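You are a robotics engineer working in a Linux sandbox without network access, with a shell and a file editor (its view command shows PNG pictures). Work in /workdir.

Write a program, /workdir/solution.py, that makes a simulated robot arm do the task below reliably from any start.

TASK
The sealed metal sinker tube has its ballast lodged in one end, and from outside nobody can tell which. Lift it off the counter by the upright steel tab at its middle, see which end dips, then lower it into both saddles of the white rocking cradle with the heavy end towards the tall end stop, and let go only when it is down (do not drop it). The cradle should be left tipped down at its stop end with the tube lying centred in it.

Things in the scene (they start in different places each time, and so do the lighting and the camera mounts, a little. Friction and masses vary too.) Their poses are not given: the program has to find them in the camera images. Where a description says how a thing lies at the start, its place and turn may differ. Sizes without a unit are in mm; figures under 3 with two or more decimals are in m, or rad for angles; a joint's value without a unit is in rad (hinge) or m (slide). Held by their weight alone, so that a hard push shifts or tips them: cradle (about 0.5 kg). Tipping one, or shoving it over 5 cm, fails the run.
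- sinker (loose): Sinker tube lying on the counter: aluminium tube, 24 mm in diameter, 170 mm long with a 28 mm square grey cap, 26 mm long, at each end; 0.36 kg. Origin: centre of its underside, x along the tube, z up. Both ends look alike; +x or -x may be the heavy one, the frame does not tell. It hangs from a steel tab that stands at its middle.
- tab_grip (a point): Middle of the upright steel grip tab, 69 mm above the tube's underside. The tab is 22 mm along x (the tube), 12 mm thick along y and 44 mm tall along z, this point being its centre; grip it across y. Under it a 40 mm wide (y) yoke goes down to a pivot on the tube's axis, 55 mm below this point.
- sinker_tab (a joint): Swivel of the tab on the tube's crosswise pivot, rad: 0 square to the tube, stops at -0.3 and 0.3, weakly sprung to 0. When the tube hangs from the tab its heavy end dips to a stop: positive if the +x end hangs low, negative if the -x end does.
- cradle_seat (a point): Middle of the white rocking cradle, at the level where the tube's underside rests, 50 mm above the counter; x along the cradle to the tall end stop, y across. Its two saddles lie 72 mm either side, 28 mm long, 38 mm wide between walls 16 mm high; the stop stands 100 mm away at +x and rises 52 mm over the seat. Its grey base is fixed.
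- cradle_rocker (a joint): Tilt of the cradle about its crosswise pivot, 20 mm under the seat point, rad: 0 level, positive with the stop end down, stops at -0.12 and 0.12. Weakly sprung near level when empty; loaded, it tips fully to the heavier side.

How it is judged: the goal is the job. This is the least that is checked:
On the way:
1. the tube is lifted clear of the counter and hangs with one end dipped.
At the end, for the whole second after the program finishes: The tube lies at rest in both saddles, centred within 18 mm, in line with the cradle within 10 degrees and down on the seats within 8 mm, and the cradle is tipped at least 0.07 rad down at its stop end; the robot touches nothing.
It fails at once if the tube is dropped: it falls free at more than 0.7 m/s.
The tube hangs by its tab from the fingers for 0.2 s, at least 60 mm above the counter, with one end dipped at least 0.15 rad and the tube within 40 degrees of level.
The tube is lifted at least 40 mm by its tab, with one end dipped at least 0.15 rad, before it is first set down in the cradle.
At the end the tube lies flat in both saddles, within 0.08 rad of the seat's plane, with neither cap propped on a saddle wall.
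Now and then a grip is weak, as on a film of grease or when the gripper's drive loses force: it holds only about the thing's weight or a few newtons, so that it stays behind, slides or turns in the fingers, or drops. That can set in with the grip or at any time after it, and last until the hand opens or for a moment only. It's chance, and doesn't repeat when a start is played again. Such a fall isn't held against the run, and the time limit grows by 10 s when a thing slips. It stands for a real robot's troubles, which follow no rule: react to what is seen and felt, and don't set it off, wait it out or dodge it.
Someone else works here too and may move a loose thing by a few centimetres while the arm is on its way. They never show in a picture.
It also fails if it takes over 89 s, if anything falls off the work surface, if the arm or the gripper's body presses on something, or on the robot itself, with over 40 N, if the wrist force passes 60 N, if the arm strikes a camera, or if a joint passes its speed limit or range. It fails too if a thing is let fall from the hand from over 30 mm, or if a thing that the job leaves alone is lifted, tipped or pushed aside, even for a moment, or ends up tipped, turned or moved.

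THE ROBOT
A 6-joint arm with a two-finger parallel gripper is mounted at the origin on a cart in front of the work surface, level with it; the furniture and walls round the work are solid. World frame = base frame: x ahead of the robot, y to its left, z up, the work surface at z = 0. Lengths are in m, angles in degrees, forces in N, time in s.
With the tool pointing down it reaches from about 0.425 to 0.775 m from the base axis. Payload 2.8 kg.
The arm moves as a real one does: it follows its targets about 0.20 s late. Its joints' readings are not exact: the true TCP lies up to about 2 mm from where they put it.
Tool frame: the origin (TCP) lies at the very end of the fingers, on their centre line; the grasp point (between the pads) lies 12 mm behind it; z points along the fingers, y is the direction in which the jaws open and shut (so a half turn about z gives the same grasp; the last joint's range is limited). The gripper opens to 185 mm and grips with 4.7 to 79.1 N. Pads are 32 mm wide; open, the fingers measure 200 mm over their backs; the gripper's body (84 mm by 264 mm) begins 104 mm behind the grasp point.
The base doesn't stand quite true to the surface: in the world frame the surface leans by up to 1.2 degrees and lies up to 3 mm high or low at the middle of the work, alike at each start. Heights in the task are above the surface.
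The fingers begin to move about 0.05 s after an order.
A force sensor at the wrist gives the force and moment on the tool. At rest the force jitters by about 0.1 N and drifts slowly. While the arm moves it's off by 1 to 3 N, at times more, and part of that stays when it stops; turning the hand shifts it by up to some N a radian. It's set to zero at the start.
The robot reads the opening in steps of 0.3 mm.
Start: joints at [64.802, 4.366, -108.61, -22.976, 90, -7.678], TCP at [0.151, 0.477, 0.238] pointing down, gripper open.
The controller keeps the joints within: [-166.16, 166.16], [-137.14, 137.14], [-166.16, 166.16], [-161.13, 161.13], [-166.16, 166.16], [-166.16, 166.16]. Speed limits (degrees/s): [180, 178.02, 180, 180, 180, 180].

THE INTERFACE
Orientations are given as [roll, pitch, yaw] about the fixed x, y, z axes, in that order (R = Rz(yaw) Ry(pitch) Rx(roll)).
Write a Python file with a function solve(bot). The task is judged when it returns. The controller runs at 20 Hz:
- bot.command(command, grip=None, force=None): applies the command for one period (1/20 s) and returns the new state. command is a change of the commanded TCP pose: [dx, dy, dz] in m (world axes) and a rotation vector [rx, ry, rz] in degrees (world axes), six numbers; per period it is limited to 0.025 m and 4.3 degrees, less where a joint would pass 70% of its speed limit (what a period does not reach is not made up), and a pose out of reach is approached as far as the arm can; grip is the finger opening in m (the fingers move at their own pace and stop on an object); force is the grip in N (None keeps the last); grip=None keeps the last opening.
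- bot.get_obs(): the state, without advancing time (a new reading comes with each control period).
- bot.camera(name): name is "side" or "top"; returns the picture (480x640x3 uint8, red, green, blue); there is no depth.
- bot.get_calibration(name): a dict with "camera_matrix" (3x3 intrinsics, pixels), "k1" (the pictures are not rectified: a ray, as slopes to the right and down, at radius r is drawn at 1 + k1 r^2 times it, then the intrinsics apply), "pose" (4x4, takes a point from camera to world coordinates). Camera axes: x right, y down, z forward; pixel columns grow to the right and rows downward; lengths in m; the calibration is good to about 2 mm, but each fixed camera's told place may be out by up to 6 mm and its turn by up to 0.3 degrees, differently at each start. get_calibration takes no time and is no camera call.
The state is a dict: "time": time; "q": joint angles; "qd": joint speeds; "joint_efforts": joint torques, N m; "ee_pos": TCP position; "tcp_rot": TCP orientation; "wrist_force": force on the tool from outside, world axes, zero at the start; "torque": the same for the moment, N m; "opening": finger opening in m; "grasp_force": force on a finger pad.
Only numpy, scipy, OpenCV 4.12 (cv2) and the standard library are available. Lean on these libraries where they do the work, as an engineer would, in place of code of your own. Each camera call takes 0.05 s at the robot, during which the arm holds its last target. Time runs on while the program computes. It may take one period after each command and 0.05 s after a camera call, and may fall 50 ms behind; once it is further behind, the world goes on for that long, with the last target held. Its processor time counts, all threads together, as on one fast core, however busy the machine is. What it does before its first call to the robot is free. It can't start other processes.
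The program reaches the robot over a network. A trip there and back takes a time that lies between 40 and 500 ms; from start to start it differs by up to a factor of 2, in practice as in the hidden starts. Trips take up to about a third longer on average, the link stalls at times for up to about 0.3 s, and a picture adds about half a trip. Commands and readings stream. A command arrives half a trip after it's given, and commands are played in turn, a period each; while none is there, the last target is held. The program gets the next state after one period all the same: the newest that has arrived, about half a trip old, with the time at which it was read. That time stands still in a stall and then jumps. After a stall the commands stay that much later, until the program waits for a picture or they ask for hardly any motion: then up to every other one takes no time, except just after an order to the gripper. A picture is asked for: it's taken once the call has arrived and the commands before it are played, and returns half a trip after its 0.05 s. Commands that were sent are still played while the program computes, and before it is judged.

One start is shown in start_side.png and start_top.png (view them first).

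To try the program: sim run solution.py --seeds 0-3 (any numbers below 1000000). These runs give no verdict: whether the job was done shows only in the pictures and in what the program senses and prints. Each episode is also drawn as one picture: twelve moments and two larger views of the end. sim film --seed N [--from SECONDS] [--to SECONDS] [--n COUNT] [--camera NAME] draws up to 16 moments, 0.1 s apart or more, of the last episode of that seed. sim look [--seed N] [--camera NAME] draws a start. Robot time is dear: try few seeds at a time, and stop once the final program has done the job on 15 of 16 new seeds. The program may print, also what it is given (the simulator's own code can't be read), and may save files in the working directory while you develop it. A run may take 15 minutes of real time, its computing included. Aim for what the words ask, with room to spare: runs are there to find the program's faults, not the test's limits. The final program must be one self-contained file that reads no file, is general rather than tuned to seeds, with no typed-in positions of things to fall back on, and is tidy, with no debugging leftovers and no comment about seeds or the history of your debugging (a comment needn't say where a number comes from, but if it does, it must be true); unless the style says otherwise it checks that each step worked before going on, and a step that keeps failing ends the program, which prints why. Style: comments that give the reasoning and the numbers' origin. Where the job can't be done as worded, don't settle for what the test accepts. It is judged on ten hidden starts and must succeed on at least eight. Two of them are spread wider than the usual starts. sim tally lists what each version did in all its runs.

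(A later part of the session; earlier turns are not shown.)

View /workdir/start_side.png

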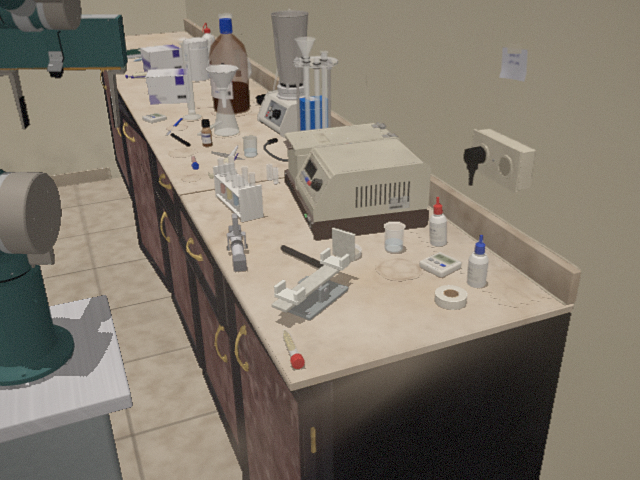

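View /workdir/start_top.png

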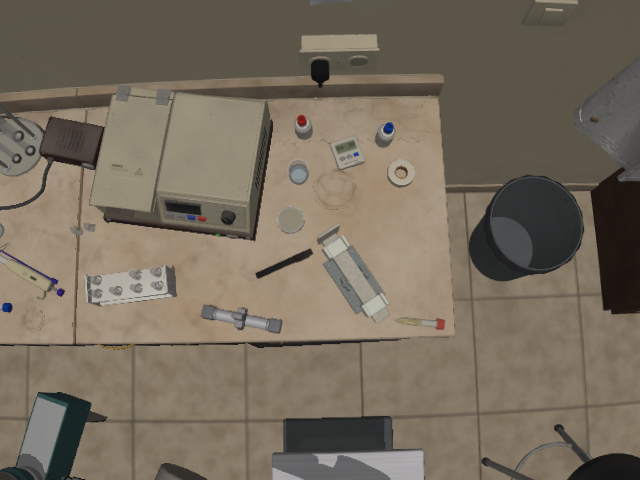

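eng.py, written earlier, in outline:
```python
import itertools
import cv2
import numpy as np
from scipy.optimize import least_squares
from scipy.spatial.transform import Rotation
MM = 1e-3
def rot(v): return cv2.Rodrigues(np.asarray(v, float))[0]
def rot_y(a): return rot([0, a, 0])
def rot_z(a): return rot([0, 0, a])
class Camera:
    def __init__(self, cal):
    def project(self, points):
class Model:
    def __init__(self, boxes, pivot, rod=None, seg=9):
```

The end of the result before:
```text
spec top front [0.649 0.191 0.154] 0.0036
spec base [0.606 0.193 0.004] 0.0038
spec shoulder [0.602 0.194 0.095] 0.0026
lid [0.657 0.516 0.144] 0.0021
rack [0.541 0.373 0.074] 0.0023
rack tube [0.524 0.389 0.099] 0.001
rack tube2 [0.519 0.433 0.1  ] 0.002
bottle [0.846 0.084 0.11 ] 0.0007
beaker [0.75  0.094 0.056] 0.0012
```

```bash
cd /workdir; cat > eng.py <<'E'
import itertools

import cv2
import numpy as np
from scipy.optimize import least_squares
from scipy.spatial.transform import Rotation

MM = 1e-3


def rot(vector):
    return cv2.Rodrigues(np.asarray(vector, float))[0]


def rpy(roll, pitch, yaw):
    return rot([0, 0, yaw]) @ rot([0, pitch, 0]) @ rot([roll, 0, 0])


def unit(v):
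    return v / np.linalg.norm(v, axis=-1, keepdims=True)


class Camera:
    def __init__(self, calibration):
        k, pose = np.asarray(calibration["camera_matrix"]), np.asarray(calibration["pose"])
        self.focal, self.centre, self.k1 = k[[0, 1], [0, 1]], k[:2, 2], calibration["k1"]
        self.told_R, self.told_t = pose[:3, :3], pose[:3, 3]
        self.correct(np.zeros(6))

    def correct(self, error):
        self.t = self.told_t + error[:3]
        self.R = rot(error[3:]) @ self.told_R

    def project(self, points):
        p = (points - self.t) @ self.R
        u = p[..., :2] / p[..., 2:]
        return u * (1 + self.k1 * (u * u).sum(-1, keepdims=True)) * self.focal + self.centre


class View:
    def __init__(self, camera, picture):
        self.camera = camera
        self.image = cv2.GaussianBlur(np.sqrt(picture.astype(np.float32) * 255), (0, 0), 0.6)


class Model:
    PIECE = 9 * MM

    def __init__(self, fixed, hinged, pivot, rod=None):
        self.pivot, self.rod = np.array(pivot) * MM, rod
        boxes = np.array(fixed + hinged, float) * MM
        self.lo, self.hi = boxes[:, 0::2], boxes[:, 1::2]
        self.box_hinged = np.arange(len(boxes)) >= len(fixed)
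        rows, axes = [], np.eye(3)
        for lo, hi, is_hinged in zip(self.lo, self.hi, self.box_hinged):
            own = self.box_hinged == is_hinged
            for i, sj, sk in itertools.product(range(3), (-1, 1), (-1, 1)):
                length = hi[i] - lo[i]
                if length < self.PIECE:
                    continue
                n1, n2 = sj * axes[(i + 1) % 3], sk * axes[(i + 2) % 3]
                count = int(np.ceil(length / self.PIECE))
                for s in (np.arange(count) + 0.5) / count - 0.5:
                    mid = (lo + hi) / 2 + (hi - lo) * (s * axes[i] + (n1 + n2) / 2)
                    beside = mid + 0.2 * MM * np.array([n1 - n2, n2 - n1])[:, None]
                    if not ((beside > self.lo[own]) & (beside < self.hi[own])).all(2).any():
                        rows.append((is_hinged, mid, axes[i] * length / count, n1, n2))
        self.hinged, self.mid, self.along, self.n1, self.n2 = map(np.array, zip(*rows))

    def swing(self, points, hinged, angle):
        turned = (points - self.pivot) @ rot([0, angle, 0]).T + self.pivot
        return np.where(hinged[:, None], turned, points)

    def place(self, points, hinged, pose):
        return self.swing(points, hinged, pose[6]) @ rpy(*pose[3:6]).T + pose[:3]

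    def visible(self, pose, eye):
        eye = (eye - pose[:3]) @ rpy(*pose[3:6])
        eyes = self.swing(np.array([eye, eye]), np.array([False, True]), -pose[6])
        sight = unit(eyes[self.hinged.astype(int)] - self.mid)
        front = np.maximum((sight * self.n1).sum(1), (sight * self.n2).sum(1)) > 0.03
        hinged, mid, along = self.hinged[front], self.mid[front], self.along[front]
        probe = mid + 0.3 * MM * (self.n1 + self.n2)[front]
        if self.rod:
            radius, stations = self.rod
            side = unit(np.cross([1, 0, 0], eyes[1] - self.pivot)) * radius * MM
            rim = np.array([self.pivot + [x * MM, 0, 0] + s * side
                            for x in stations for s in (-1, 1)])
            mid, probe = np.vstack([mid, rim]), np.vstack([probe, rim])
            along = np.vstack([along, np.tile([self.PIECE, 0, 0], (len(rim), 1))])
            hinged = np.r_[hinged, np.ones(len(rim), bool)]
        probe = self.swing(probe, hinged, pose[6])
        free = np.ones(len(mid), bool)
        for part in (False, True):
            start = self.swing(probe, np.full(len(mid), part), -pose[6])
            ray = eyes[int(part)] - start + 1e-12
            own = self.box_hinged == part
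            a = (self.lo[own] - start[:, None]) / ray[:, None]
            b = (self.hi[own] - start[:, None]) / ray[:, None]
            enter, leave = np.minimum(a, b).max(2), np.maximum(a, b).min(2)
            free &= ~((enter < leave) & (leave > 0)).any(1)
        if self.rod:
            # start and ray are now in the hinged frame
            s = -((start - self.pivot)[:, 1:] * ray[:, 1:]).sum(1) / (ray[:, 1:] ** 2).sum(1)
            nearest = start - self.pivot + np.maximum(s, 0)[:, None] * ray
            free &= ~((np.hypot(nearest[:, 1], nearest[:, 2]) < (radius - 0.5) * MM)
                      & (abs(nearest[:, 0]) < self.hi[:, 0].max()))
        return hinged[free], mid[free], along[free]

    def outline(self, pose, camera):
        hinged, mid, along = self.visible(pose, camera.t)
        a = camera.project(self.place(mid - along / 2, hinged, pose))
        b = camera.project(self.place(mid + along / 2, hinged, pose))
        ok = np.linalg.norm(b - a, axis=1) > 1.2
        return hinged[ok], mid[ok], ((a + b) / 2)[ok], (b - a)[ok]


def mirrored(x0, x1, y0, y1, z0, z1, over):
    xs = [(x0, x1)] + [(-x1, -x0)] * ("x" in over)
    ys = [(y0, y1)] + [(-y1, -y0)] * ("y" in over)
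    return [(*x, *y, z0, z1) for x in xs for y in ys]

def make_tube(yx=9, yi=17, yz=43, yb=-7):
    return Model(
    fixed=[(-11, 11, -6, 6, 33, 77), (-yx, yx, -20, 20, yz-14, 33)] + mirrored(-yx, yx, yi, 20, yb, yz-14, "y"),
    hinged=mirrored(59, 85, -14, 14, -14, 14, "x"),
    pivot=(0, 0, 0), rod=(12, (-52, -43, -34, -25, -16, 16, 25, 34, 43, 52)))
def make_cradle(bx=65,by=37,bz=6,mx=104,my=16,mz0=36,mz1=42,wy=24,sx0=100,sx1=105,sy=25,sz0=42,sz=102,wz=66,wz0=50,fy=24):
    return Model(
    fixed=[(-bx, bx, -by, by, 0, bz)],
    hinged=[(-mx, mx, -my, my, mz0, mz1), (sx0, sx1, -sy, sy, sz0, sz)]
    + mirrored(58, 86, -fy, fy, mz1, 50, "x") + mirrored(58, 86, 19, wy, wz0, wz, "xy"),
    pivot=(0, 0, 30))
TUBE=make_tube(); CRADLE=make_cradle()

STEP = 0.5
CLEAR_EDGE = 5.0

def profiles(view, centre, along, reach):
    normal = unit(along) @ np.array([[0, 1], [-1, 0]])
    offsets = np.arange(-reach, reach + STEP / 2, STEP)
    across = np.r_[offsets[0] - STEP, offsets, offsets[-1] + STEP]
    total = 0
    for s in (-0.375, -0.125, 0.125, 0.375):
        grid = (centre + s * along)[:, None] + across[:, None] * normal[:, None]
        total = total + cv2.remap(view.image, grid.astype(np.float32), None, cv2.INTER_LINEAR,
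                                  borderMode=cv2.BORDER_REPLICATE) / 4
    slope = (total[:, 2:] - total[:, :-2]) / (2 * STEP)
    return normal, offsets, np.sqrt((slope ** 2).mean(2))


def ridges(slope):
    peak = np.zeros(slope.shape, bool)
    peak[:, 1:-1] = (slope[:, 1:-1] >= slope[:, :-2]) & (slope[:, 1:-1] > slope[:, 2:])
    return peak * slope ** 2 / (slope ** 2 + CLEAR_EDGE ** 2)


def best_shift(view, model, pose, reach):
    _, _, centre, along = model.outline(pose, view.camera)
    normal, offsets, slope = profiles(view, centre, along, np.ceil(1.5 * reach))
    strength = cv2.GaussianBlur(ridges(slope), (7, 1), 1.3)
    line = np.arange(-reach, reach + 0.1, 1.0)
    shifts = np.array(list(itertools.product(line, line)))
    index = np.rint((shifts @ normal.T - offsets[0]) / STEP).astype(int)
    return shifts[strength[np.arange(len(normal)), index].sum(1).argmax()]


class Matches:
    def __init__(self, view, model, pose, shift, spread):
        self.camera, self.model = view.camera, model
        self.hinged, self.mid, centre, along = model.outline(pose, view.camera)
        centre = centre + shift
        self.normal, offsets, slope = profiles(view, centre, along, 4)
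        strength = ridges(slope)
        pick = (strength * np.exp(-0.5 * (offsets / spread) ** 2)).argmax(1).clip(1, len(offsets) - 2)
        rows = np.arange(len(pick))
        left, top, right = (slope[rows, pick + i] for i in (-1, 0, 1))
        fine = (0.5 * (left - right) / np.minimum(left - 2 * top + right, -1e-6)).clip(-0.5, 0.5)
        offset = offsets[pick] + STEP * fine
        self.target = centre + offset[:, None] * self.normal
        self.weight = strength[rows, pick] * np.exp(-0.5 * (offset / spread) ** 2)
        self.score = np.mean(strength[rows, pick] * np.exp(-0.5 * (offset / 0.6) ** 2))

    def residual(self, pose, shift=0):
        pixel = self.camera.project(self.model.place(self.mid, self.hinged, pose)) + shift
        return ((pixel - self.target) * self.normal).sum(1) * np.sqrt(self.weight)


class Fit:
    def __init__(self, views, model, guess, sigma, reach=0, slack=2.5, spreads=(2, 1.5, 1, 0.8, 0.7)):
        shifts = [best_shift(v, model, guess, reach) if reach else np.zeros(2) for v in views]
        prior = np.r_[guess, np.zeros(2 * len(views))]
        scale = np.r_[sigma, np.full(2 * len(views), slack)]
        x = np.r_[guess, np.ravel(shifts)]
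        def match(spread):
            return [Matches(v, model, x[:7], s, spread) for v, s in zip(views, x[7:].reshape(-1, 2))]
        def residual(x):
            return np.concatenate([m.residual(x[:7], s) for m, s in zip(matches, x[7:].reshape(-1, 2))])
        for spread in spreads:
            matches = match(spread)
            r = residual(x)
            J = np.array([(residual(x + 1e-3 * d) - r) * 1e3 for d in np.diag(scale)]).T
            step = np.linalg.solve(J.T @ J + np.eye(len(x)), -J.T @ r - (x - prior) / scale)
            x = x + step * scale
        self.pose, self.shifts, self.matches = x[:7], x[7:], match(0.7)
        self.scores = np.array([m.score for m in self.matches])
        self.score = self.scores.mean()


def search(view, model, poses, middle, half, height, keep):
    """poses: orientation hypotheses (x,y ignored)"""
    CELL, BINS, PAD, TILE = 2.5 * MM, 12, 70, 70
    camera = view.camera
    nx, ny = (2 * np.ceil(np.asarray(half) / CELL)).astype(int)
    corner = np.asarray(middle) - np.array([nx, ny]) / 2 * CELL
    ix, iy = np.mgrid[-PAD:nx + PAD, -PAD:ny + PAD]
    plane = np.dstack([corner[0] + ix * CELL, corner[1] + iy * CELL, np.full(ix.shape, height)])
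    flat = cv2.remap(view.image, camera.project(plane).astype(np.float32), None, cv2.INTER_LINEAR)
    gx, gy = cv2.Sobel(flat, -1, 0, 1) / 8, cv2.Sobel(flat, -1, 1, 0) / 8
    xx, yy, xy = (gx * gx).mean(2), (gy * gy).mean(2), (gx * gy).mean(2)
    channels = []
    for angle in np.arange(BINS) * np.pi / BINS:
        # +1 for an edge running this way, -1 for one across it
        agree = ((yy - xx) * np.cos(2 * angle) - 2 * xy * np.sin(2 * angle)) / (xx + yy + CLEAR_EDGE ** 2)
        channels.append(cv2.GaussianBlur(agree, (0, 0), 0.7))
    best, which = np.full((nx, ny), -1.0), np.zeros((nx, ny), int)
    cuts = [np.linspace(0, n, -(-n // TILE) + 1).astype(int) for n in (nx, ny)]
    for (x0, x1), (y0, y1) in itertools.product(*[zip(c, c[1:]) for c in cuts]):
        spot = corner + np.array([x0 + x1, y0 + y1]) / 2 * CELL
        for n, pose in enumerate(poses):
            pose = np.r_[spot, pose[2:]]
            hinged, mid, along = model.visible(pose, camera.t)
            ends = []
            for s in (-0.5, 0.5):
                ray = model.place(mid + s * along, hinged, pose) - camera.t
                ends.append(((camera.t + ray * (height - camera.t[2]) / ray[:, 2:])[:, :2] - spot) / CELL)
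            run = ends[1] - ends[0]
            long = np.hypot(*run.T) > 1.5
            cells = np.rint((ends[0] + ends[1]) / 2)[long].astype(int).clip(-PAD, PAD) + PAD
            bins = np.rint(np.arctan2(run[:, 1], run[:, 0]) * BINS / np.pi)[long].astype(int) % BINS
            total = np.zeros((x1 - x0, y1 - y0), np.float32)
            for (i, j), b in zip(cells.tolist(), bins.tolist()):
                total += channels[b][x0 + i:x1 + i, y0 + j:y1 + j]
            total /= len(bins)
            which[x0:x1, y0:y1][total > best[x0:x1, y0:y1]] = n
            best[x0:x1, y0:y1] = np.maximum(best[x0:x1, y0:y1], total)
    peaks = np.argwhere(best == cv2.dilate(best, np.ones((9, 9))))
    peaks = peaks[np.argsort(-best[tuple(peaks.T)])[:keep]]
    return [np.r_[corner + p * CELL, poses[which[tuple(p)]][2:]] for p in peaks], best[tuple(peaks.T)]
E
cat > dev.py <<'E'
import pickle,glob,time,cv2,numpy as np
def draw(pic,cam,model,pose,shift=(0,0),z=4,w=70,h=55):
    _,_,c,a=model.outline(pose,cam); c=c+shift
    m=np.rint(c.mean(0)).astype(int); P=cv2.copyMakeBorder(pic,200,200,200,200,0)
    im=cv2.resize(P[200+m[1]-h:200+m[1]+h,200+m[0]-w:200+m[0]+w,::-1],None,fx=z,fy=z,interpolation=cv2.INTER_CUBIC)
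    f=lambda p:tuple(np.rint(((p-m+[w,h]+.5)*z-.5)*16).astype(int).tolist())
    for p,q in zip(c,a): cv2.line(im,f(p-q*.3),f(p+q*.3),(0,0,255),1,cv2.LINE_AA,4)
    return im
def grid(t,n):
    t=list(t)+[np.zeros_like(t[0])]*(-len(t)%n)
    return np.vstack([np.hstack(t[i:i+n]) for i in range(0,len(t),n)])
E
cat > t1.py <<'E'
from eng import *; from dev import *
np.set_printoptions(precision=3,suppress=True,linewidth=200)
cv2.setNumThreads(1)
out=[];res=[]
for f in sorted(glob.glob('data/s*.pkl')):
    d=pickle.load(open(f,'rb')); V=[View(Camera(d[c+'_cal']),d[c]) for c in('top','side')]
    r=[]
    for model,z,h,n in((TUBE,.014,.025,180),(CRADLE,0,.045,360)):
        t=time.time()
        C,s=search(V[0],model,[np.array([0,0,z,0,0,a,0]) for a in np.radians(np.arange(0,n,6))],(.6,.05),(.2,.4),h,4)
        t1=time.time()
        F=[Fit(V,model,c,[.01,.01,.005,.015,.015,.1,.05],reach=8) for c in C]
        b=max(F,key=lambda f:f.score)
        print(f,'%.2f %.2f'%(t1-t,time.time()-t1),s,np.array([f.score for f in F]),b.pose,b.scores,b.shifts.round(1))
        r.append(b)
        if len(res) in(0,4,11,15): out+=[draw(d[c],v.camera,model,b.pose,s) for c,v,s in zip(('top','side'),V,b.shifts.reshape(-1,2))]
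    res.append([(b.pose,b.shifts) for b in r])
pickle.dump(res,open('res.pkl','wb'))
cv2.imwrite('pics/z.png',grid(out,4))
E
OMP_NUM_THREADS=1 python3 t1.py
```

View /workdir/pics/z.png

```text
data/s00.pkl 1.48 0.26 [0.396 0.288 0.259 0.249] [0.573 0.342 0.281 0.33 ] [ 0.478  0.201  0.011 -0.005 -0.001  1.27  -0.008] [0.54  0.605] [-0.  -1.3 -1.6  1.3]
data/s00.pkl 4.19 0.32 [0.489 0.382 0.349 0.329] [0.618 0.336 0.313 0.227] [ 0.609 -0.123  0.003  0.013 -0.015  6.189 -0.019] [0.631 0.605] [ 0.2 -1.8 -0.9  2.5]
data/s01.pkl 1.80 0.33 [0.415 0.28  0.254 0.253] [0.51  0.313 0.324 0.254] [ 0.486  0.187  0.011  0.006 -0.     1.225  0.001] [0.483 0.537] [-1.4  1.9  3.1  2.3]
data/s01.pkl 3.80 0.33 [0.488 0.389 0.387 0.363] [0.612 0.298 0.293 0.471] [ 0.63  -0.11   0.002  0.009 -0.011  0.062 -0.023] [0.607 0.617] [-2.1  1.6  3.9  3. ]
data/s02.pkl 1.92 0.38 [0.37  0.34  0.308 0.305] [0.546 0.208 0.193 0.218] [ 0.538  0.163  0.014 -0.016  0.013  1.671  0.006] [0.555 0.537] [ 1.6 -1.2 -0.7 -0.7]
data/s02.pkl 3.76 0.25 [0.462 0.368 0.354 0.35 ] [0.561 0.356 0.25  0.254] [ 0.55  -0.1    0.004  0.006 -0.011  6.007 -0.001] [0.64  0.482] [ 0.7 -1.4 -0.3 -0.7]
data/s03.pkl 1.24 0.27 [0.395 0.282 0.276 0.275] [0.545 0.328 0.188 0.223] [ 0.472  0.237  0.011 -0.002 -0.002  0.836  0.007] [0.578 0.512] [-0.2  0.5 -0.   1.6]
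data/s03.pkl 3.77 0.24 [0.499 0.41  0.409 0.407] [0.6   0.273 0.296 0.296] [ 0.621 -0.118  0.004  0.01  -0.005  0.288 -0.026] [0.616 0.583] [ 0.7 -0.1  0.6  1.7]
data/s04.pkl 1.01 0.20 [0.411 0.298 0.269 0.264] [0.6   0.294 0.255 0.31 ] [0.501 0.199 0.011 0.008 0.007 2.799 0.002] [0.562 0.638] [0.4 0.6 1.  1. ]
data/s04.pkl 2.97 0.32 [0.426 0.37  0.341 0.333] [0.606 0.327 0.341 0.306] [ 0.556 -0.121  0.002  0.017 -0.014  0.128 -0.025] [0.613 0.6  ] [-1.4  0.7  1.9  1.3]
data/s05.pkl 1.38 0.25 [0.413 0.298 0.283 0.244] [0.598 0.324 0.294 0.333] [ 0.478  0.237  0.014 -0.013  0.008  1.348 -0.007] [0.573 0.622] [ 0.8 -0.5 -0.8 -0.2]
data/s05.pkl 3.46 0.35 [0.412 0.383 0.337 0.336] [0.61  0.344 0.369 0.226] [ 0.495 -0.035  0.003  0.019 -0.005  5.744 -0.033] [0.571 0.649] [-0.4 -0.2 -0.   0.1]
data/s06.pkl 1.40 0.28 [0.353 0.256 0.242 0.234] [0.532 0.274 0.3   0.328] [ 0.583  0.079  0.015  0.004 -0.003  0.305 -0.003] [0.557 0.507] [ 0.6  0.3  0.  -1. ]
data/s06.pkl 3.66 0.35 [0.429 0.342 0.336 0.335] [0.507 0.245 0.302 0.388] [ 0.669 -0.086  0.004 -0.012  0.007  3.361  0.019] [0.504 0.509] [ 1.6  1.3  0.3 -0.8]
data/s07.pkl 1.94 0.39 [0.412 0.3   0.268 0.26 ] [0.546 0.328 0.279 0.204] [ 0.451  0.171  0.012 -0.004  0.01   2.018  0.013] [0.623 0.469] [ 1.7 -0.9 -1.4  1. ]
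data/s07.pkl 3.97 0.27 [0.443 0.374 0.344 0.318] [0.521 0.319 0.565 0.323] [ 0.58  -0.018  0.004  0.008 -0.013  0.355 -0.017] [0.591 0.538] [-0.4 -2.9 -0.6  1.3]
data/s08.pkl 2.05 0.38 [0.409 0.303 0.283 0.246] [0.598 0.296 0.273 0.299] [ 0.483  0.25   0.008  0.005 -0.005  0.225 -0.002] [0.678 0.518] [-0.6  0.7  0.7  1.5]
data/s08.pkl 5.44 0.43 [0.395 0.383 0.366 0.364] [0.244 0.241 0.315 0.537] [ 0.623 -0.037  0.004 -0.01  -0.016  5.801  0.01 ] [0.587 0.487] [-1.1 -0.1  2.   2. ]
data/s09.pkl 2.06 0.37 [0.375 0.312 0.311 0.279] [0.527 0.298 0.28  0.314] [ 0.623  0.068  0.013 -0.015  0.008  1.787 -0.002] [0.563 0.491] [ 1.7 -2.5 -2.9  0.9]
data/s09.pkl 4.44 0.32 [0.446 0.384 0.359 0.356] [0.494 0.292 0.211 0.206] [ 0.656 -0.151  0.005 -0.003  0.017  2.558 -0.02 ] [0.588 0.401] [-0.  -3.2 -2.5  1.4]
data/s10.pkl 1.36 0.22 [0.337 0.257 0.253 0.253] [0.529 0.262 0.182 0.159] [ 0.468  0.253  0.014 -0.01   0.002  1.117  0.004] [0.584 0.474] [ 0.7 -0.4 -1.1 -0.2]
data/s10.pkl 4.10 0.39 [0.488 0.36  0.331 0.315] [0.543 0.307 0.295 0.232] [ 0.623 -0.098  0.003  0.008 -0.007  0.491 -0.022] [0.589 0.496] [ 2.   0.2 -0.4 -0.3]
data/s11.pkl 1.69 0.31 [0.342 0.272 0.257 0.234] [0.493 0.283 0.292 0.281] [ 0.489  0.274  0.013 -0.007  0.    -0.035 -0.01 ] [0.518 0.468] [ 1.4  1.8  1.4 -1.4]
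data/s11.pkl 3.50 0.24 [0.497 0.393 0.388 0.383] [0.537 0.314 0.274 0.307] [ 0.589 -0.025  0.007 -0.003 -0.003  0.543 -0.03 ] [0.605 0.47 ] [-1.   1.3  2.8 -1. ]
data/s12.pkl 1.05 0.21 [0.449 0.29  0.267 0.265] [0.544 0.337 0.289 0.166] [ 0.469  0.25   0.01  -0.003  0.002  0.946 -0.002] [0.556 0.531] [ 1.  -1.4 -2.4  1.3]
data/s12.pkl 3.06 0.26 [0.462 0.385 0.347 0.33 ] [0.526 0.316 0.362 0.238] [ 0.658 -0.127  0.004 -0.014 -0.014  0.46  -0.006] [0.562 0.489] [-0.1 -2.2 -0.8  1. ]
data/s13.pkl 1.12 0.24 [0.384 0.256 0.252 0.239] [0.522 0.303 0.305 0.186] [ 0.555  0.232  0.014 -0.005  0.005  1.597  0.005] [0.519 0.525] [ 0.4 -0.8 -1.2  1.1]
data/s13.pkl 3.65 0.29 [0.48  0.344 0.328 0.327] [0.574 0.32  0.21  0.218] [ 0.579 -0.098  0.004  0.011 -0.003  0.493 -0.025] [0.589 0.558] [-0.1 -0.9 -1.   1.6]
data/s14.pkl 1.06 0.21 [0.361 0.275 0.262 0.261] [0.521 0.333 0.259 0.259] [ 0.467  0.165  0.012 -0.019  0.003  1.402  0.003] [0.493 0.548] [-0.9 -0.2  0.4  3. ]
data/s14.pkl 3.35 0.29 [0.477 0.357 0.34  0.331] [0.609 0.303 0.396 0.322] [ 0.646 -0.03   0.002  0.017 -0.015 -0.033 -0.023] [0.615 0.602] [-1.2 -0.8  1.2  2.9]
data/s15.pkl 1.02 0.20 [0.373 0.338 0.325 0.259] [0.536 0.258 0.31  0.297] [ 0.449  0.19   0.01  -0.009  0.     1.946  0.016] [0.604 0.468] [ 0.5 -0.1  0.3  1.8]
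data/s15.pkl 3.32 0.25 [0.436 0.336 0.334 0.329] [0.616 0.32  0.381 0.267] [ 0.539 -0.107  0.003  0.019 -0.01   5.995 -0.02 ] [0.596 0.636] [-0.8 -1.   0.9  2.7]
```

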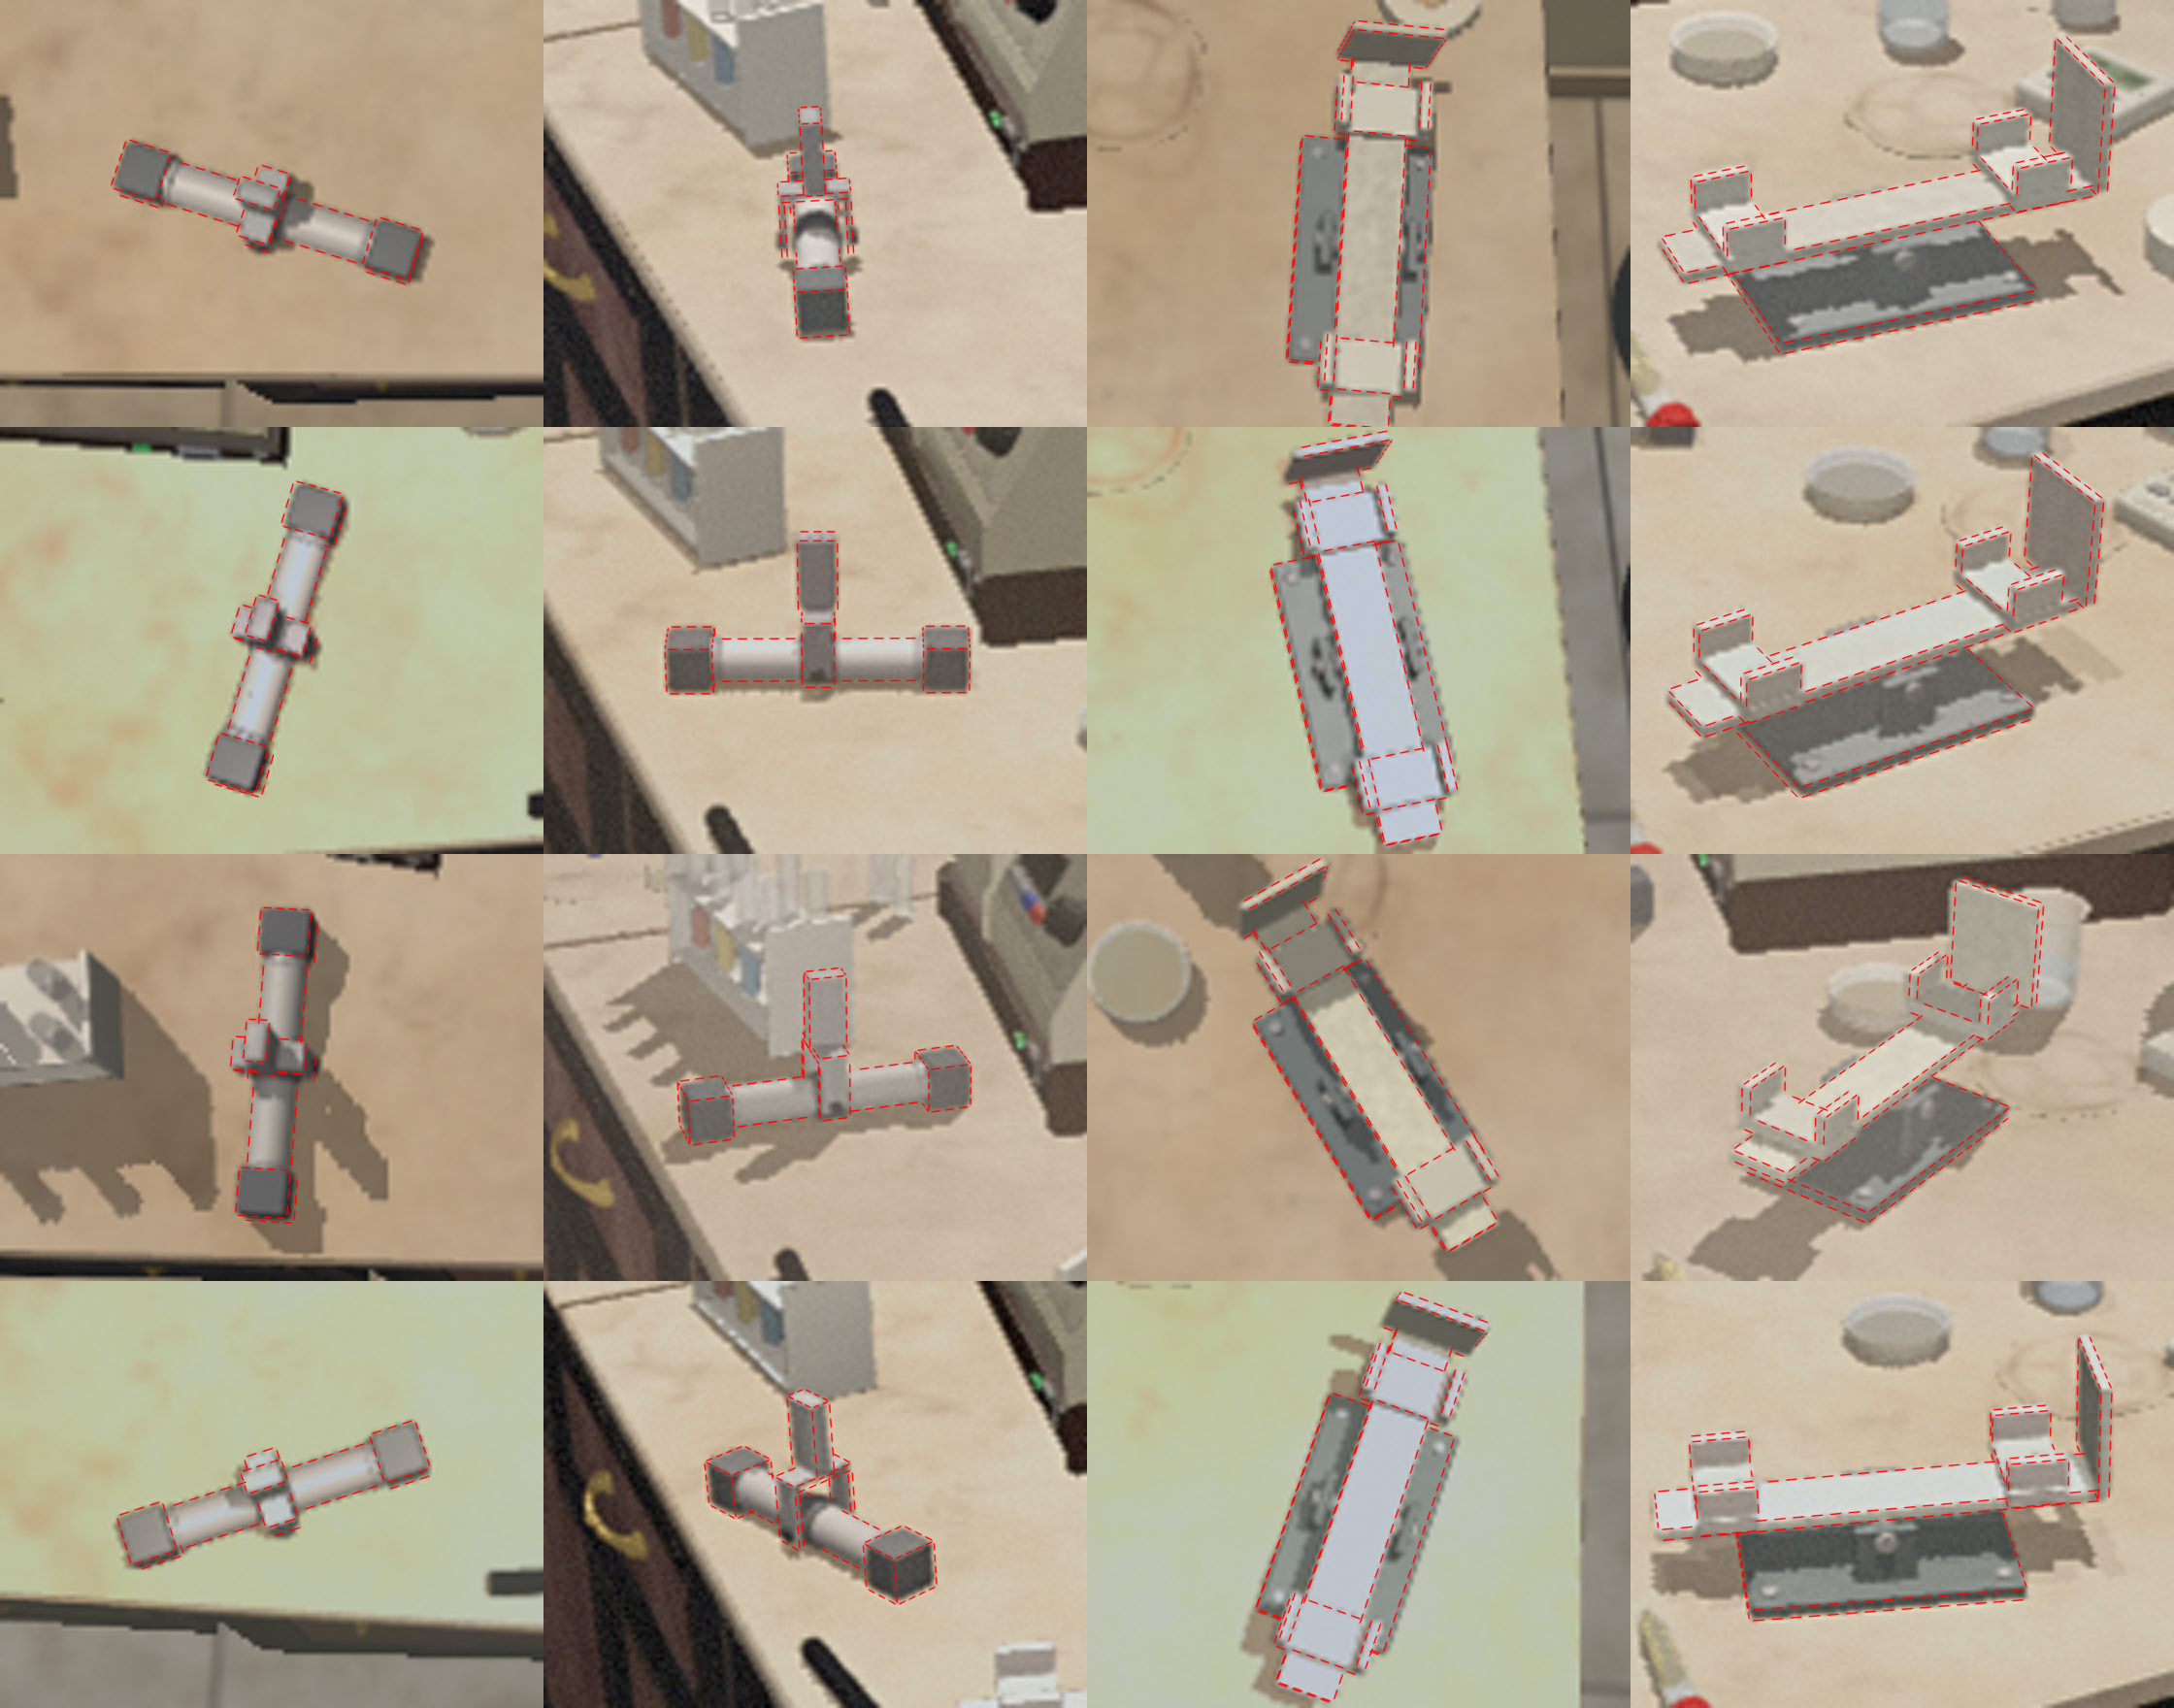

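```bash
cd /workdir; cat > t2.py <<'E'
from eng import *; from dev import *
import inspect,sys
cv2.setNumThreads(1)
res=pickle.load(open('res.pkl','rb'))
k=int(sys.argv[1]); mk=(make_tube,make_cradle)[k]
P={n:p.default for n,p in inspect.signature(mk).parameters.items()}
S=[]
for i,f in enumerate(sorted(glob.glob('data/s*.pkl'))):
    if k and i in(6,9): continue
    d=pickle.load(open(f,'rb')); S.append([[View(Camera(d[c+'_cal']),d[c]) for c in('top','side')],*res[i][k]])
def sc(P):
    m=mk(**P); return np.mean([Matches(v,m,p,s,.7).score for V,p,sh in S for v,s in zip(V,sh.reshape(-1,2))])
for it in range(4):
    for n in P:
        vals=[P[n]+d for d in(-2,-1,-.5,0,.5,1,2)]; s=[sc({**P,n:v}) for v in vals]
        if it==3: print(n,P[n],np.round(s,3))
        P[n]=vals[int(np.argmax(s))]
    m=mk(**P)
    for e in S:
        f=Fit(e[0],m,e[1],[.01,.01,.005,.015,.015,.1,.05],reach=5); e[1:]=f.pose,f.shifts
    print(sc(P),P)
print(np.round([e[1] for e in S],3))
E
export OMP_NUM_THREADS=1; python3 t2.py 0 >a.txt & python3 t2.py 1; wait; cat a.txt
```

```text
0.6438525873389764 {'bx': 65, 'by': 37.5, 'bz': 7, 'mx': 105, 'my': 16.5, 'mz0': 36, 'mz1': 41.5, 'wy': 25, 'sx0': 100, 'sx1': 105, 'sy': 25, 'sz0': 44, 'sz': 101.5, 'wz': 66, 'wz0': 50, 'fy': 25}
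0.6592628006069229 {'bx': 65, 'by': 38.0, 'bz': 7.5, 'mx': 105, 'my': 16.5, 'mz0': 35.5, 'mz1': 41.5, 'wy': 25, 'sx0': 100, 'sx1': 105, 'sy': 25, 'sz0': 43.5, 'sz': 101.5, 'wz': 65.5, 'wz0': 50, 'fy': 25}
0.6629145905393067 {'bx': 65, 'by': 38.5, 'bz': 8.0, 'mx': 105, 'my': 16.5, 'mz0': 35.5, 'mz1': 41.5, 'wy': 25, 'sx0': 100, 'sx1': 105, 'sy': 25, 'sz0': 43.5, 'sz': 101.5, 'wz': 65.5, 'wz0': 50, 'fy': 25}
bx 65 [0.649 0.66  0.663 0.663 0.661 0.657 0.647]
by 38.5 [0.601 0.64  0.656 0.663 0.657 0.64  0.59 ]
bz 8.0 [0.647 0.659 0.663 0.663 0.66  0.652 0.637]
mx 105 [0.645 0.655 0.659 0.663 0.661 0.657 0.649]
my 16.5 [0.575 0.632 0.654 0.663 0.657 0.636 0.58 ]
mz0 35.5 [0.65  0.66  0.663 0.663 0.662 0.659 0.654]
mz1 41.5 [0.631 0.652 0.66  0.663 0.657 0.646 0.618]
wy 25 [0.616 0.635 0.645 0.663 0.655 0.653 0.64 ]
sx0 100 [0.629 0.651 0.66  0.663 0.657 0.647 0.624]
sx1 105 [0.644 0.654 0.659 0.663 0.663 0.661 0.651]
sy 25 [0.651 0.659 0.662 0.663 0.662 0.66  0.653]
sz0 43.5 [0.659 0.662 0.663 0.663 0.662 0.661 0.659]
sz 101.5 [0.657 0.661 0.663 0.663 0.662 0.659 0.653]
wz 65.5 [0.642 0.655 0.661 0.663 0.66  0.654 0.635]
wz0 50 [0.661 0.662 0.663 0.663 0.642 0.643 0.643]
fy 25 [0.654 0.655 0.654 0.663 0.651 0.648 0.644]
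0.663737655775724 {'bx': 65, 'by': 38.5, 'bz': 8.0, 'mx': 105, 'my': 16.5, 'mz0': 35.5, 'mz1': 41.5, 'wy': 25, 'sx0': 100, 'sx1': 105.5, 'sy': 25, 'sz0': 43.5, 'sz': 101.5, 'wz': 65.5, 'wz0': 50, 'fy': 25}
[[ 6.100e-01 -1.230e-01  2.000e-03 -0.000e+00 -1.100e-02  6.188e+00
  -2.300e-02]
 [ 6.310e-01 -1.120e-01  1.000e-03  2.000e-03 -5.000e-03  5.900e-02
  -2.800e-02]
 [ 5.510e-01 -1.030e-01  5.000e-03 -8.000e-03 -9.000e-03  6.012e+00
  -3.300e-02]
 [ 6.220e-01 -1.180e-01  2.000e-03  1.000e-03 -6.000e-03  2.840e-01
  -2.500e-02]
 [ 5.590e-01 -1.190e-01 -2.000e-03  1.000e-03 -1.200e-02  1.280e-01
  -2.500e-02]
 [ 4.970e-01 -3.500e-02  0.000e+00  1.600e-02 -1.700e-02  5.741e+00
  -2.300e-02]
 [ 5.840e-01 -1.600e-02  2.000e-03  1.000e-03 -1.100e-02  3.590e-01
  -2.400e-02]
 [ 6.270e-01 -3.700e-02  2.000e-03  1.900e-02 -1.400e-02  5.815e+00
  -2.000e-02]
 [ 6.230e-01 -9.700e-02  1.000e-03  1.000e-02 -3.000e-03  4.880e-01
  -2.700e-02]
 [ 5.920e-01 -2.400e-02  5.000e-03 -1.400e-02  5.000e-03  5.440e-01
  -3.300e-02]
 [ 6.620e-01 -1.230e-01  1.000e-03  6.000e-03 -4.000e-03  4.750e-01
  -3.200e-02]
 [ 5.780e-01 -9.800e-02  3.000e-03  4.000e-03 -2.000e-03  4.900e-01
  -2.900e-02]
 [ 6.470e-01 -3.200e-02  1.000e-03  8.000e-03 -1.100e-02 -3.400e-02
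  -2.900e-02]
 [ 5.400e-01 -1.080e-01  1.000e-03  1.300e-02 -6.000e-03  5.995e+00
  -2.600e-02]]
0.5655351028488553 {'yx': 8, 'yi': 17, 'yz': 45, 'yb': -6}
0.5688772570066183 {'yx': 7.5, 'yi': 17, 'yz': 44.5, 'yb': -6}
0.5706970533373765 {'yx': 7.5, 'yi': 16.5, 'yz': 45.0, 'yb': -5.5}
yx 7.5 [0.539 0.559 0.568 0.571 0.568 0.561 0.542]
yi 16.5 [0.561 0.565 0.57  0.571 0.571 0.571 0.57 ]
yz 45.0 [0.569 0.571 0.571 0.571 0.571 0.571 0.555]
yb -5.5 [0.57  0.571 0.571 0.571 0.571 0.571 0.57 ]
0.5706856982272748 {'yx': 7.5, 'yi': 17.0, 'yz': 45.0, 'yb': -6.0}
[[ 4.780e-01  2.010e-01  8.000e-03 -8.000e-03 -6.000e-03  1.270e+00
  -4.000e-03]
 [ 4.870e-01  1.870e-01  7.000e-03  0.000e+00  3.000e-03  1.224e+00
  -3.000e-03]
 [ 5.380e-01  1.630e-01  1.400e-02 -2.300e-02  2.300e-02  1.671e+00
  -1.000e-03]
 [ 4.720e-01  2.390e-01  6.000e-03 -3.000e-03 -1.100e-02  8.350e-01
   1.600e-02]
 [ 5.030e-01  2.000e-01  7.000e-03 -1.000e-03  1.400e-02  2.775e+00
   7.000e-03]
 [ 4.780e-01  2.370e-01  1.400e-02 -2.500e-02  1.100e-02  1.346e+00
  -1.000e-02]
 [ 5.830e-01  8.000e-02  1.500e-02  8.000e-03 -1.100e-02  3.050e-01
   8.000e-03]
 [ 4.510e-01  1.720e-01  9.000e-03 -7.000e-03  1.800e-02  2.021e+00
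   7.000e-03]
 [ 4.840e-01  2.530e-01  2.000e-03  8.000e-03 -8.000e-03  2.240e-01
  -0.000e+00]
 [ 6.230e-01  6.800e-02  1.300e-02 -2.500e-02  1.400e-02  1.788e+00
  -9.000e-03]
 [ 4.680e-01  2.530e-01  1.300e-02 -3.700e-02  1.000e-02  1.116e+00
  -4.000e-03]
 [ 4.900e-01  2.750e-01  1.100e-02 -2.400e-02 -1.100e-02 -5.100e-02
  -1.000e-02]
 [ 4.700e-01  2.530e-01  3.000e-03 -1.000e-03 -1.000e-03  9.370e-01
   1.000e-03]
 [ 5.560e-01  2.340e-01  1.100e-02 -1.600e-02  9.000e-03  1.609e+00
   3.000e-03]
 [ 4.670e-01  1.650e-01  1.000e-02 -3.200e-02  8.000e-03  1.408e+00
   3.000e-03]
 [ 4.500e-01  1.930e-01  5.000e-03 -1.300e-02  2.000e-02  1.943e+00
  -4.000e-03]]
```

```bash
cd /workdir; python3 - <<'E'
s=open('eng.py').read()
a=s.index('def make_tube'); b=s.index('STEP = 0.5')
s=s[:a]+'''TUBE = Model(
    fixed=[(-11, 11, -6, 6, 33, 77), (-7.5, 7.5, -20, 20, 30, 33)]
    + mirrored(-7.5, 7.5, 17, 20, -6, 30, "y"),
    hinged=mirrored(59, 85, -14, 14, -14, 14, "x"),
    pivot=(0, 0, 0), rod=(12, (-52, -43, -34, -25, -16, 16, 25, 34, 43, 52)))
CRADLE = Model(
    fixed=[(-65, 65, -38.5, 38.5, 0, 8)],
    hinged=[(-105, 105, -16.5, 16.5, 36, 42), (100, 105.5, -25, 25, 44, 102)]
    + mirrored(58, 86, -25, 25, 42, 50, "x") + mirrored(58, 86, 19, 25, 50, 66, "xy"),
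    pivot=(0, 0, 30))

'''+s[b:]
s=s[:s.index('def search')]+'''def search(views, model, poses, middle, half, keep):
    CELL, BINS, PAD, TILE, GIVE = 2.5 * MM, 12, 100, 110, 7
    nx, ny = (2 * np.ceil(np.asarray(half) / CELL)).astype(int)
    corner = np.asarray(middle) - np.array([nx, ny]) / 2 * CELL
    height = model.place(model.mid, model.hinged, poses[0])[:, 2].mean()
    ix, iy = np.mgrid[-PAD:nx + PAD, -PAD:ny + PAD]
    plane = np.dstack([corner[0] + ix * CELL, corner[1] + iy * CELL, np.full(ix.shape, height)])
    cuts = [np.linspace(0, n, -(-n // TILE) + 1).astype(int) for n in (nx, ny)]
    scores = np.zeros((len(poses), nx, ny), np.float32)
    for view in views:
        camera = view.camera
        flat = cv2.remap(view.image, camera.project(plane).astype(np.float32), None, cv2.INTER_LINEAR)
        gx, gy = cv2.Sobel(flat, -1, 0, 1) / 8, cv2.Sobel(flat, -1, 1, 0) / 8
        xx, yy, xy = (gx * gx).mean(2), (gy * gy).mean(2), (gx * gy).mean(2)
        channels = []
        for angle in np.arange(BINS) * np.pi / BINS:
            agree = (yy - xx) * np.cos(2 * angle) - 2 * xy * np.sin(2 * angle)
            agree = (agree / (xx + yy + CLEAR_EDGE ** 2)).astype(np.float32)
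            channels.append(cv2.GaussianBlur(agree, (0, 0), 0.7) - cv2.GaussianBlur(agree, (0, 0), 8))
        for n, pose in enumerate(poses):
            hinged, mid, along = model.visible(np.r_[middle, pose[2:]], camera.t)
            ends = np.array([model.place(mid + s * along, hinged, np.r_[0, 0, pose[2:]]) for s in (-0.5, 0.5)])
            score = np.zeros((nx, ny), np.float32)
            for (x0, x1), (y0, y1) in itertools.product(*[zip(c, c[1:]) for c in cuts]):
                spot = np.r_[corner + np.array([x0 + x1, y0 + y1]) / 2 * CELL, 0]
                ray = ends + spot - camera.t
                a, b = (camera.t + ray * (height - camera.t[2]) / ray[..., 2:] - spot)[..., :2] / CELL
                run = b - a
                long = np.hypot(*run.T) > 1.5
                cells = np.rint((a + b) / 2)[long].astype(int).clip(-PAD, PAD) + PAD
                bins = np.rint(np.arctan2(run[:, 1], run[:, 0]) * BINS / np.pi)[long].astype(int) % BINS
                total = np.zeros((x1 - x0, y1 - y0), np.float32)
                for (i, j), k in zip(cells.tolist(), bins.tolist()):
                    total += channels[k][x0 + i:x1 + i, y0 + j:y1 + j]
                score[x0:x1, y0:y1] = total / len(bins)
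            scores[n] += cv2.GaussianBlur(cv2.dilate(score, np.ones((GIVE, GIVE))), (0, 0), 1.5)
    best, which = scores.max(0), scores.argmax(0)
    peaks = np.argwhere(best == cv2.dilate(best, np.ones((15, 15))))
    peaks = peaks[np.argsort(-best[tuple(peaks.T)])[:keep]]
    return [np.r_[corner + p * CELL, poses[which[tuple(p)]][2:]] for p in peaks], best[tuple(peaks.T)]
'''
open('eng.py','w').write(s)
s=open('t1.py').read()
s=s.replace("search(V[0],","search(V,").replace("(.2,.4),h,4","(.2,.4),4").replace("for c in C]","for c in C+([c+[0,0,0,0,0,np.pi,0] for c in C[:2]] if n==360 else [])]").replace("[.01,.01,.005,.015,.015,.1,.05]","[.01,.01,.006,.015,.015,.1,.03]")
open('t1.py','w').write(s)
E
OMP_NUM_THREADS=1 python3 t1.py
```

```text
data/s00.pkl 0.75 0.22 [0.592 0.307 0.296 0.269] [0.59  0.325 0.218 0.222] [ 0.477  0.199  0.011 -0.006 -0.002  1.27  -0.005] [0.57  0.611] [-0.4 -1.6 -1.4  1.1]
data/s00.pkl 2.97 0.52 [0.544 0.278 0.274 0.273] [0.688 0.185 0.35  0.188 0.618 0.193] [ 0.61  -0.122  0.001 -0.001 -0.01   6.188 -0.024] [0.719 0.658] [ 1.2 -1.7 -0.9  1.6]
data/s01.pkl 1.20 0.36 [0.568 0.33  0.289 0.289] [0.554 0.327 0.178 0.199] [ 0.486  0.185  0.01  -0.     0.002  1.225 -0.001] [0.554 0.554] [-2.1  1.5  2.8  1.8]
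data/s01.pkl 2.78 0.64 [0.572 0.303 0.248 0.243] [0.662 0.371 0.211 0.209 0.562 0.329] [ 0.631 -0.112 -0.     0.    -0.006  0.06  -0.027] [0.702 0.621] [-2.2  1.6  3.1  1.6]
data/s02.pkl 1.22 0.38 [0.52  0.379 0.339 0.337] [0.549 0.2   0.335 0.336] [ 0.538  0.163  0.014 -0.015  0.012  1.672  0.008] [0.554 0.544] [ 1.7 -1.2 -0.6 -0.5]
data/s02.pkl 2.94 0.59 [0.65  0.294 0.278 0.272] [0.688 0.292 0.193 0.198 0.583 0.283] [ 0.551 -0.103  0.003 -0.006 -0.01   6.013 -0.031] [0.736 0.641] [ 0.1 -1.5 -0.7 -0.7]
data/s03.pkl 0.84 0.23 [0.544 0.352 0.331 0.327] [0.572 0.241 0.221 0.224] [ 0.471  0.236  0.01  -0.001 -0.004  0.835  0.009] [0.62  0.523] [-0.4  0.3  0.1  1.3]
data/s03.pkl 1.70 0.38 [0.641 0.329 0.299 0.272] [0.672 0.214 0.379 0.242 0.578 0.205] [ 0.622 -0.117  0.    -0.001 -0.006  0.285 -0.024] [0.723 0.621] [ 1.7 -0.1  0.4  0.8]
data/s04.pkl 0.68 0.28 [0.726 0.335 0.307 0.304] [0.59  0.314 0.226 0.254] [0.502 0.199 0.01  0.007 0.008 2.792 0.004] [0.586 0.593] [0.2 0.7 0.9 0.7]
data/s04.pkl 1.55 0.39 [0.607 0.301 0.28  0.276] [0.655 0.36  0.327 0.224 0.56  0.337] [ 0.559 -0.118 -0.003  0.001 -0.01   0.127 -0.028] [0.688 0.621] [0.5 1.5 1.5 0.3]
data/s05.pkl 0.73 0.21 [0.646 0.354 0.337 0.287] [0.609 0.32  0.304 0.256] [ 0.478  0.236  0.014 -0.014  0.004  1.346 -0.003] [0.611 0.608] [ 0.7 -0.4 -0.8 -0.2]
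data/s05.pkl 1.65 0.42 [0.705 0.324 0.296 0.283] [0.684 0.211 0.329 0.233 0.578 0.253] [ 0.496 -0.035 -0.001  0.01  -0.01   5.742 -0.029] [0.702 0.665] [ 0.1  0.1 -0.6 -1.1]
data/s06.pkl 0.73 0.26 [0.593 0.356 0.327 0.326] [0.556 0.214 0.211 0.202] [ 0.583  0.08   0.015  0.004 -0.005  0.304 -0.   ] [0.588 0.524] [ 0.6  0.5  0.1 -0.9]
data/s06.pkl 1.75 0.47 [0.547 0.299 0.295 0.28 ] [0.644 0.24  0.357 0.237 0.555 0.228] [ 0.668 -0.086  0.004 -0.004 -0.009  0.219 -0.025] [0.668 0.621] [ 2.   0.5  0.8 -0.4]
data/s07.pkl 0.85 0.23 [0.455 0.335 0.311 0.308] [0.563 0.306 0.256 0.198] [ 0.45   0.171  0.012 -0.003  0.008  2.018  0.015] [0.624 0.502] [ 1.4 -1.2 -1.3  0.7]
data/s07.pkl 1.81 0.41 [0.583 0.302 0.275 0.273] [0.658 0.328 0.249 0.24  0.579 0.339] [ 0.584 -0.015  0.    -0.002 -0.01   0.357 -0.024] [0.714 0.602] [ 1.4 -1.7 -1.3  0.2]
data/s08.pkl 0.78 0.22 [0.49  0.331 0.295 0.288] [0.621 0.299 0.164 0.194] [ 0.483  0.25   0.007  0.005 -0.005  0.225 -0.001] [0.697 0.545] [-0.7  0.9  0.6  0.9]
data/s08.pkl 1.80 0.40 [0.52  0.321 0.293 0.286] [0.653 0.257 0.354 0.203 0.542 0.288] [ 0.627 -0.036  0.001  0.013 -0.011  5.815 -0.022] [0.709 0.597] [-0.6  0.5  1.1  1.3]
data/s09.pkl 0.75 0.24 [0.504 0.312 0.305 0.294] [0.54  0.288 0.203 0.266] [ 0.622  0.067  0.013 -0.014  0.006  1.788 -0.003] [0.567 0.512] [ 1.7 -2.9 -2.8  0.8]
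data/s09.pkl 2.31 0.61 [0.616 0.299 0.294 0.285] [0.601 0.232 0.213 0.204 0.676 0.214] [ 0.659 -0.148  0.001  0.007 -0.008  5.717 -0.024] [0.715 0.636] [ 1.8 -2.7 -2.6  1.1]
data/s10.pkl 1.00 0.33 [0.49  0.291 0.282 0.278] [0.54  0.244 0.287 0.209] [ 0.467  0.253  0.014 -0.009  0.002  1.117  0.004] [0.611 0.468] [ 0.5 -0.6 -1.  -0.3]
data/s10.pkl 2.33 0.57 [0.513 0.309 0.264 0.25 ] [0.599 0.271 0.357 0.226 0.525 0.297] [ 0.624 -0.097 -0.001  0.008 -0.004  0.488 -0.025] [0.693 0.505] [ 3.   0.2 -0.5 -1.3]
data/s11.pkl 0.98 0.33 [0.492 0.307 0.296 0.281] [0.532 0.273 0.275 0.201] [ 0.489  0.275  0.013 -0.007 -0.003 -0.039 -0.009] [0.574 0.49 ] [ 1.4  1.8  1.2 -1.4]
data/s11.pkl 2.25 0.54 [0.552 0.346 0.266 0.259] [0.595 0.301 0.196 0.28  0.52  0.327] [ 0.592 -0.022  0.002 -0.009  0.001  0.544 -0.029] [0.686 0.504] [ 1.   2.4  1.6 -1.7]
data/s12.pkl 0.85 0.24 [0.64  0.323 0.318 0.304] [0.571 0.334 0.332 0.25 ] [ 0.468  0.249  0.008 -0.003  0.001  0.945  0.001] [0.602 0.541] [ 0.7 -1.7 -2.3  0.6]
data/s12.pkl 1.86 0.52 [0.651 0.304 0.294 0.291] [0.637 0.197 0.344 0.291 0.51  0.196] [ 0.662 -0.123 -0.     0.004 -0.005  0.476 -0.029] [0.656 0.618] [ 1.9 -0.8 -1.1  0.4]
data/s13.pkl 1.22 0.37 [0.481 0.313 0.305 0.29 ] [0.539 0.235 0.321 0.218] [ 0.555  0.232  0.013 -0.008  0.004  1.604  0.006] [0.546 0.532] [ 0.3 -1.2 -0.9  1. ]
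data/s13.pkl 2.87 0.66 [0.657 0.298 0.277 0.262] [0.656 0.356 0.247 0.282 0.571 0.339] [ 0.579 -0.097  0.001  0.003 -0.004  0.49  -0.026] [0.709 0.602] [ 0.6 -1.4 -0.9  0.9]
data/s14.pkl 1.24 0.37 [0.405 0.328 0.315 0.312] [0.557 0.28  0.294 0.29 ] [ 0.465  0.164  0.011 -0.016  0.002  1.413  0.007] [0.564 0.55 ] [-1.3 -1.   0.7  2.7]
data/s14.pkl 2.22 0.65 [0.594 0.324 0.262 0.261] [0.674 0.389 0.201 0.211 0.611 0.34 ] [ 0.647 -0.03  -0.001  0.007 -0.01  -0.034 -0.029] [0.727 0.621] [-0.7 -0.5  0.8  1.8]
data/s15.pkl 1.09 0.31 [0.431 0.321 0.298 0.293] [0.556 0.297 0.189 0.301] [ 0.449  0.19   0.01  -0.009  0.01   1.947  0.004] [0.627 0.484] [ 0.4 -0.   0.5  1.7]
data/s15.pkl 1.75 0.45 [0.596 0.333 0.328 0.3  ] [0.691 0.359 0.369 0.299 0.565 0.36 ] [ 0.54  -0.108 -0.     0.009 -0.006  5.994 -0.025] [0.721 0.662] [-0.7 -0.7  0.1  1.4]
```

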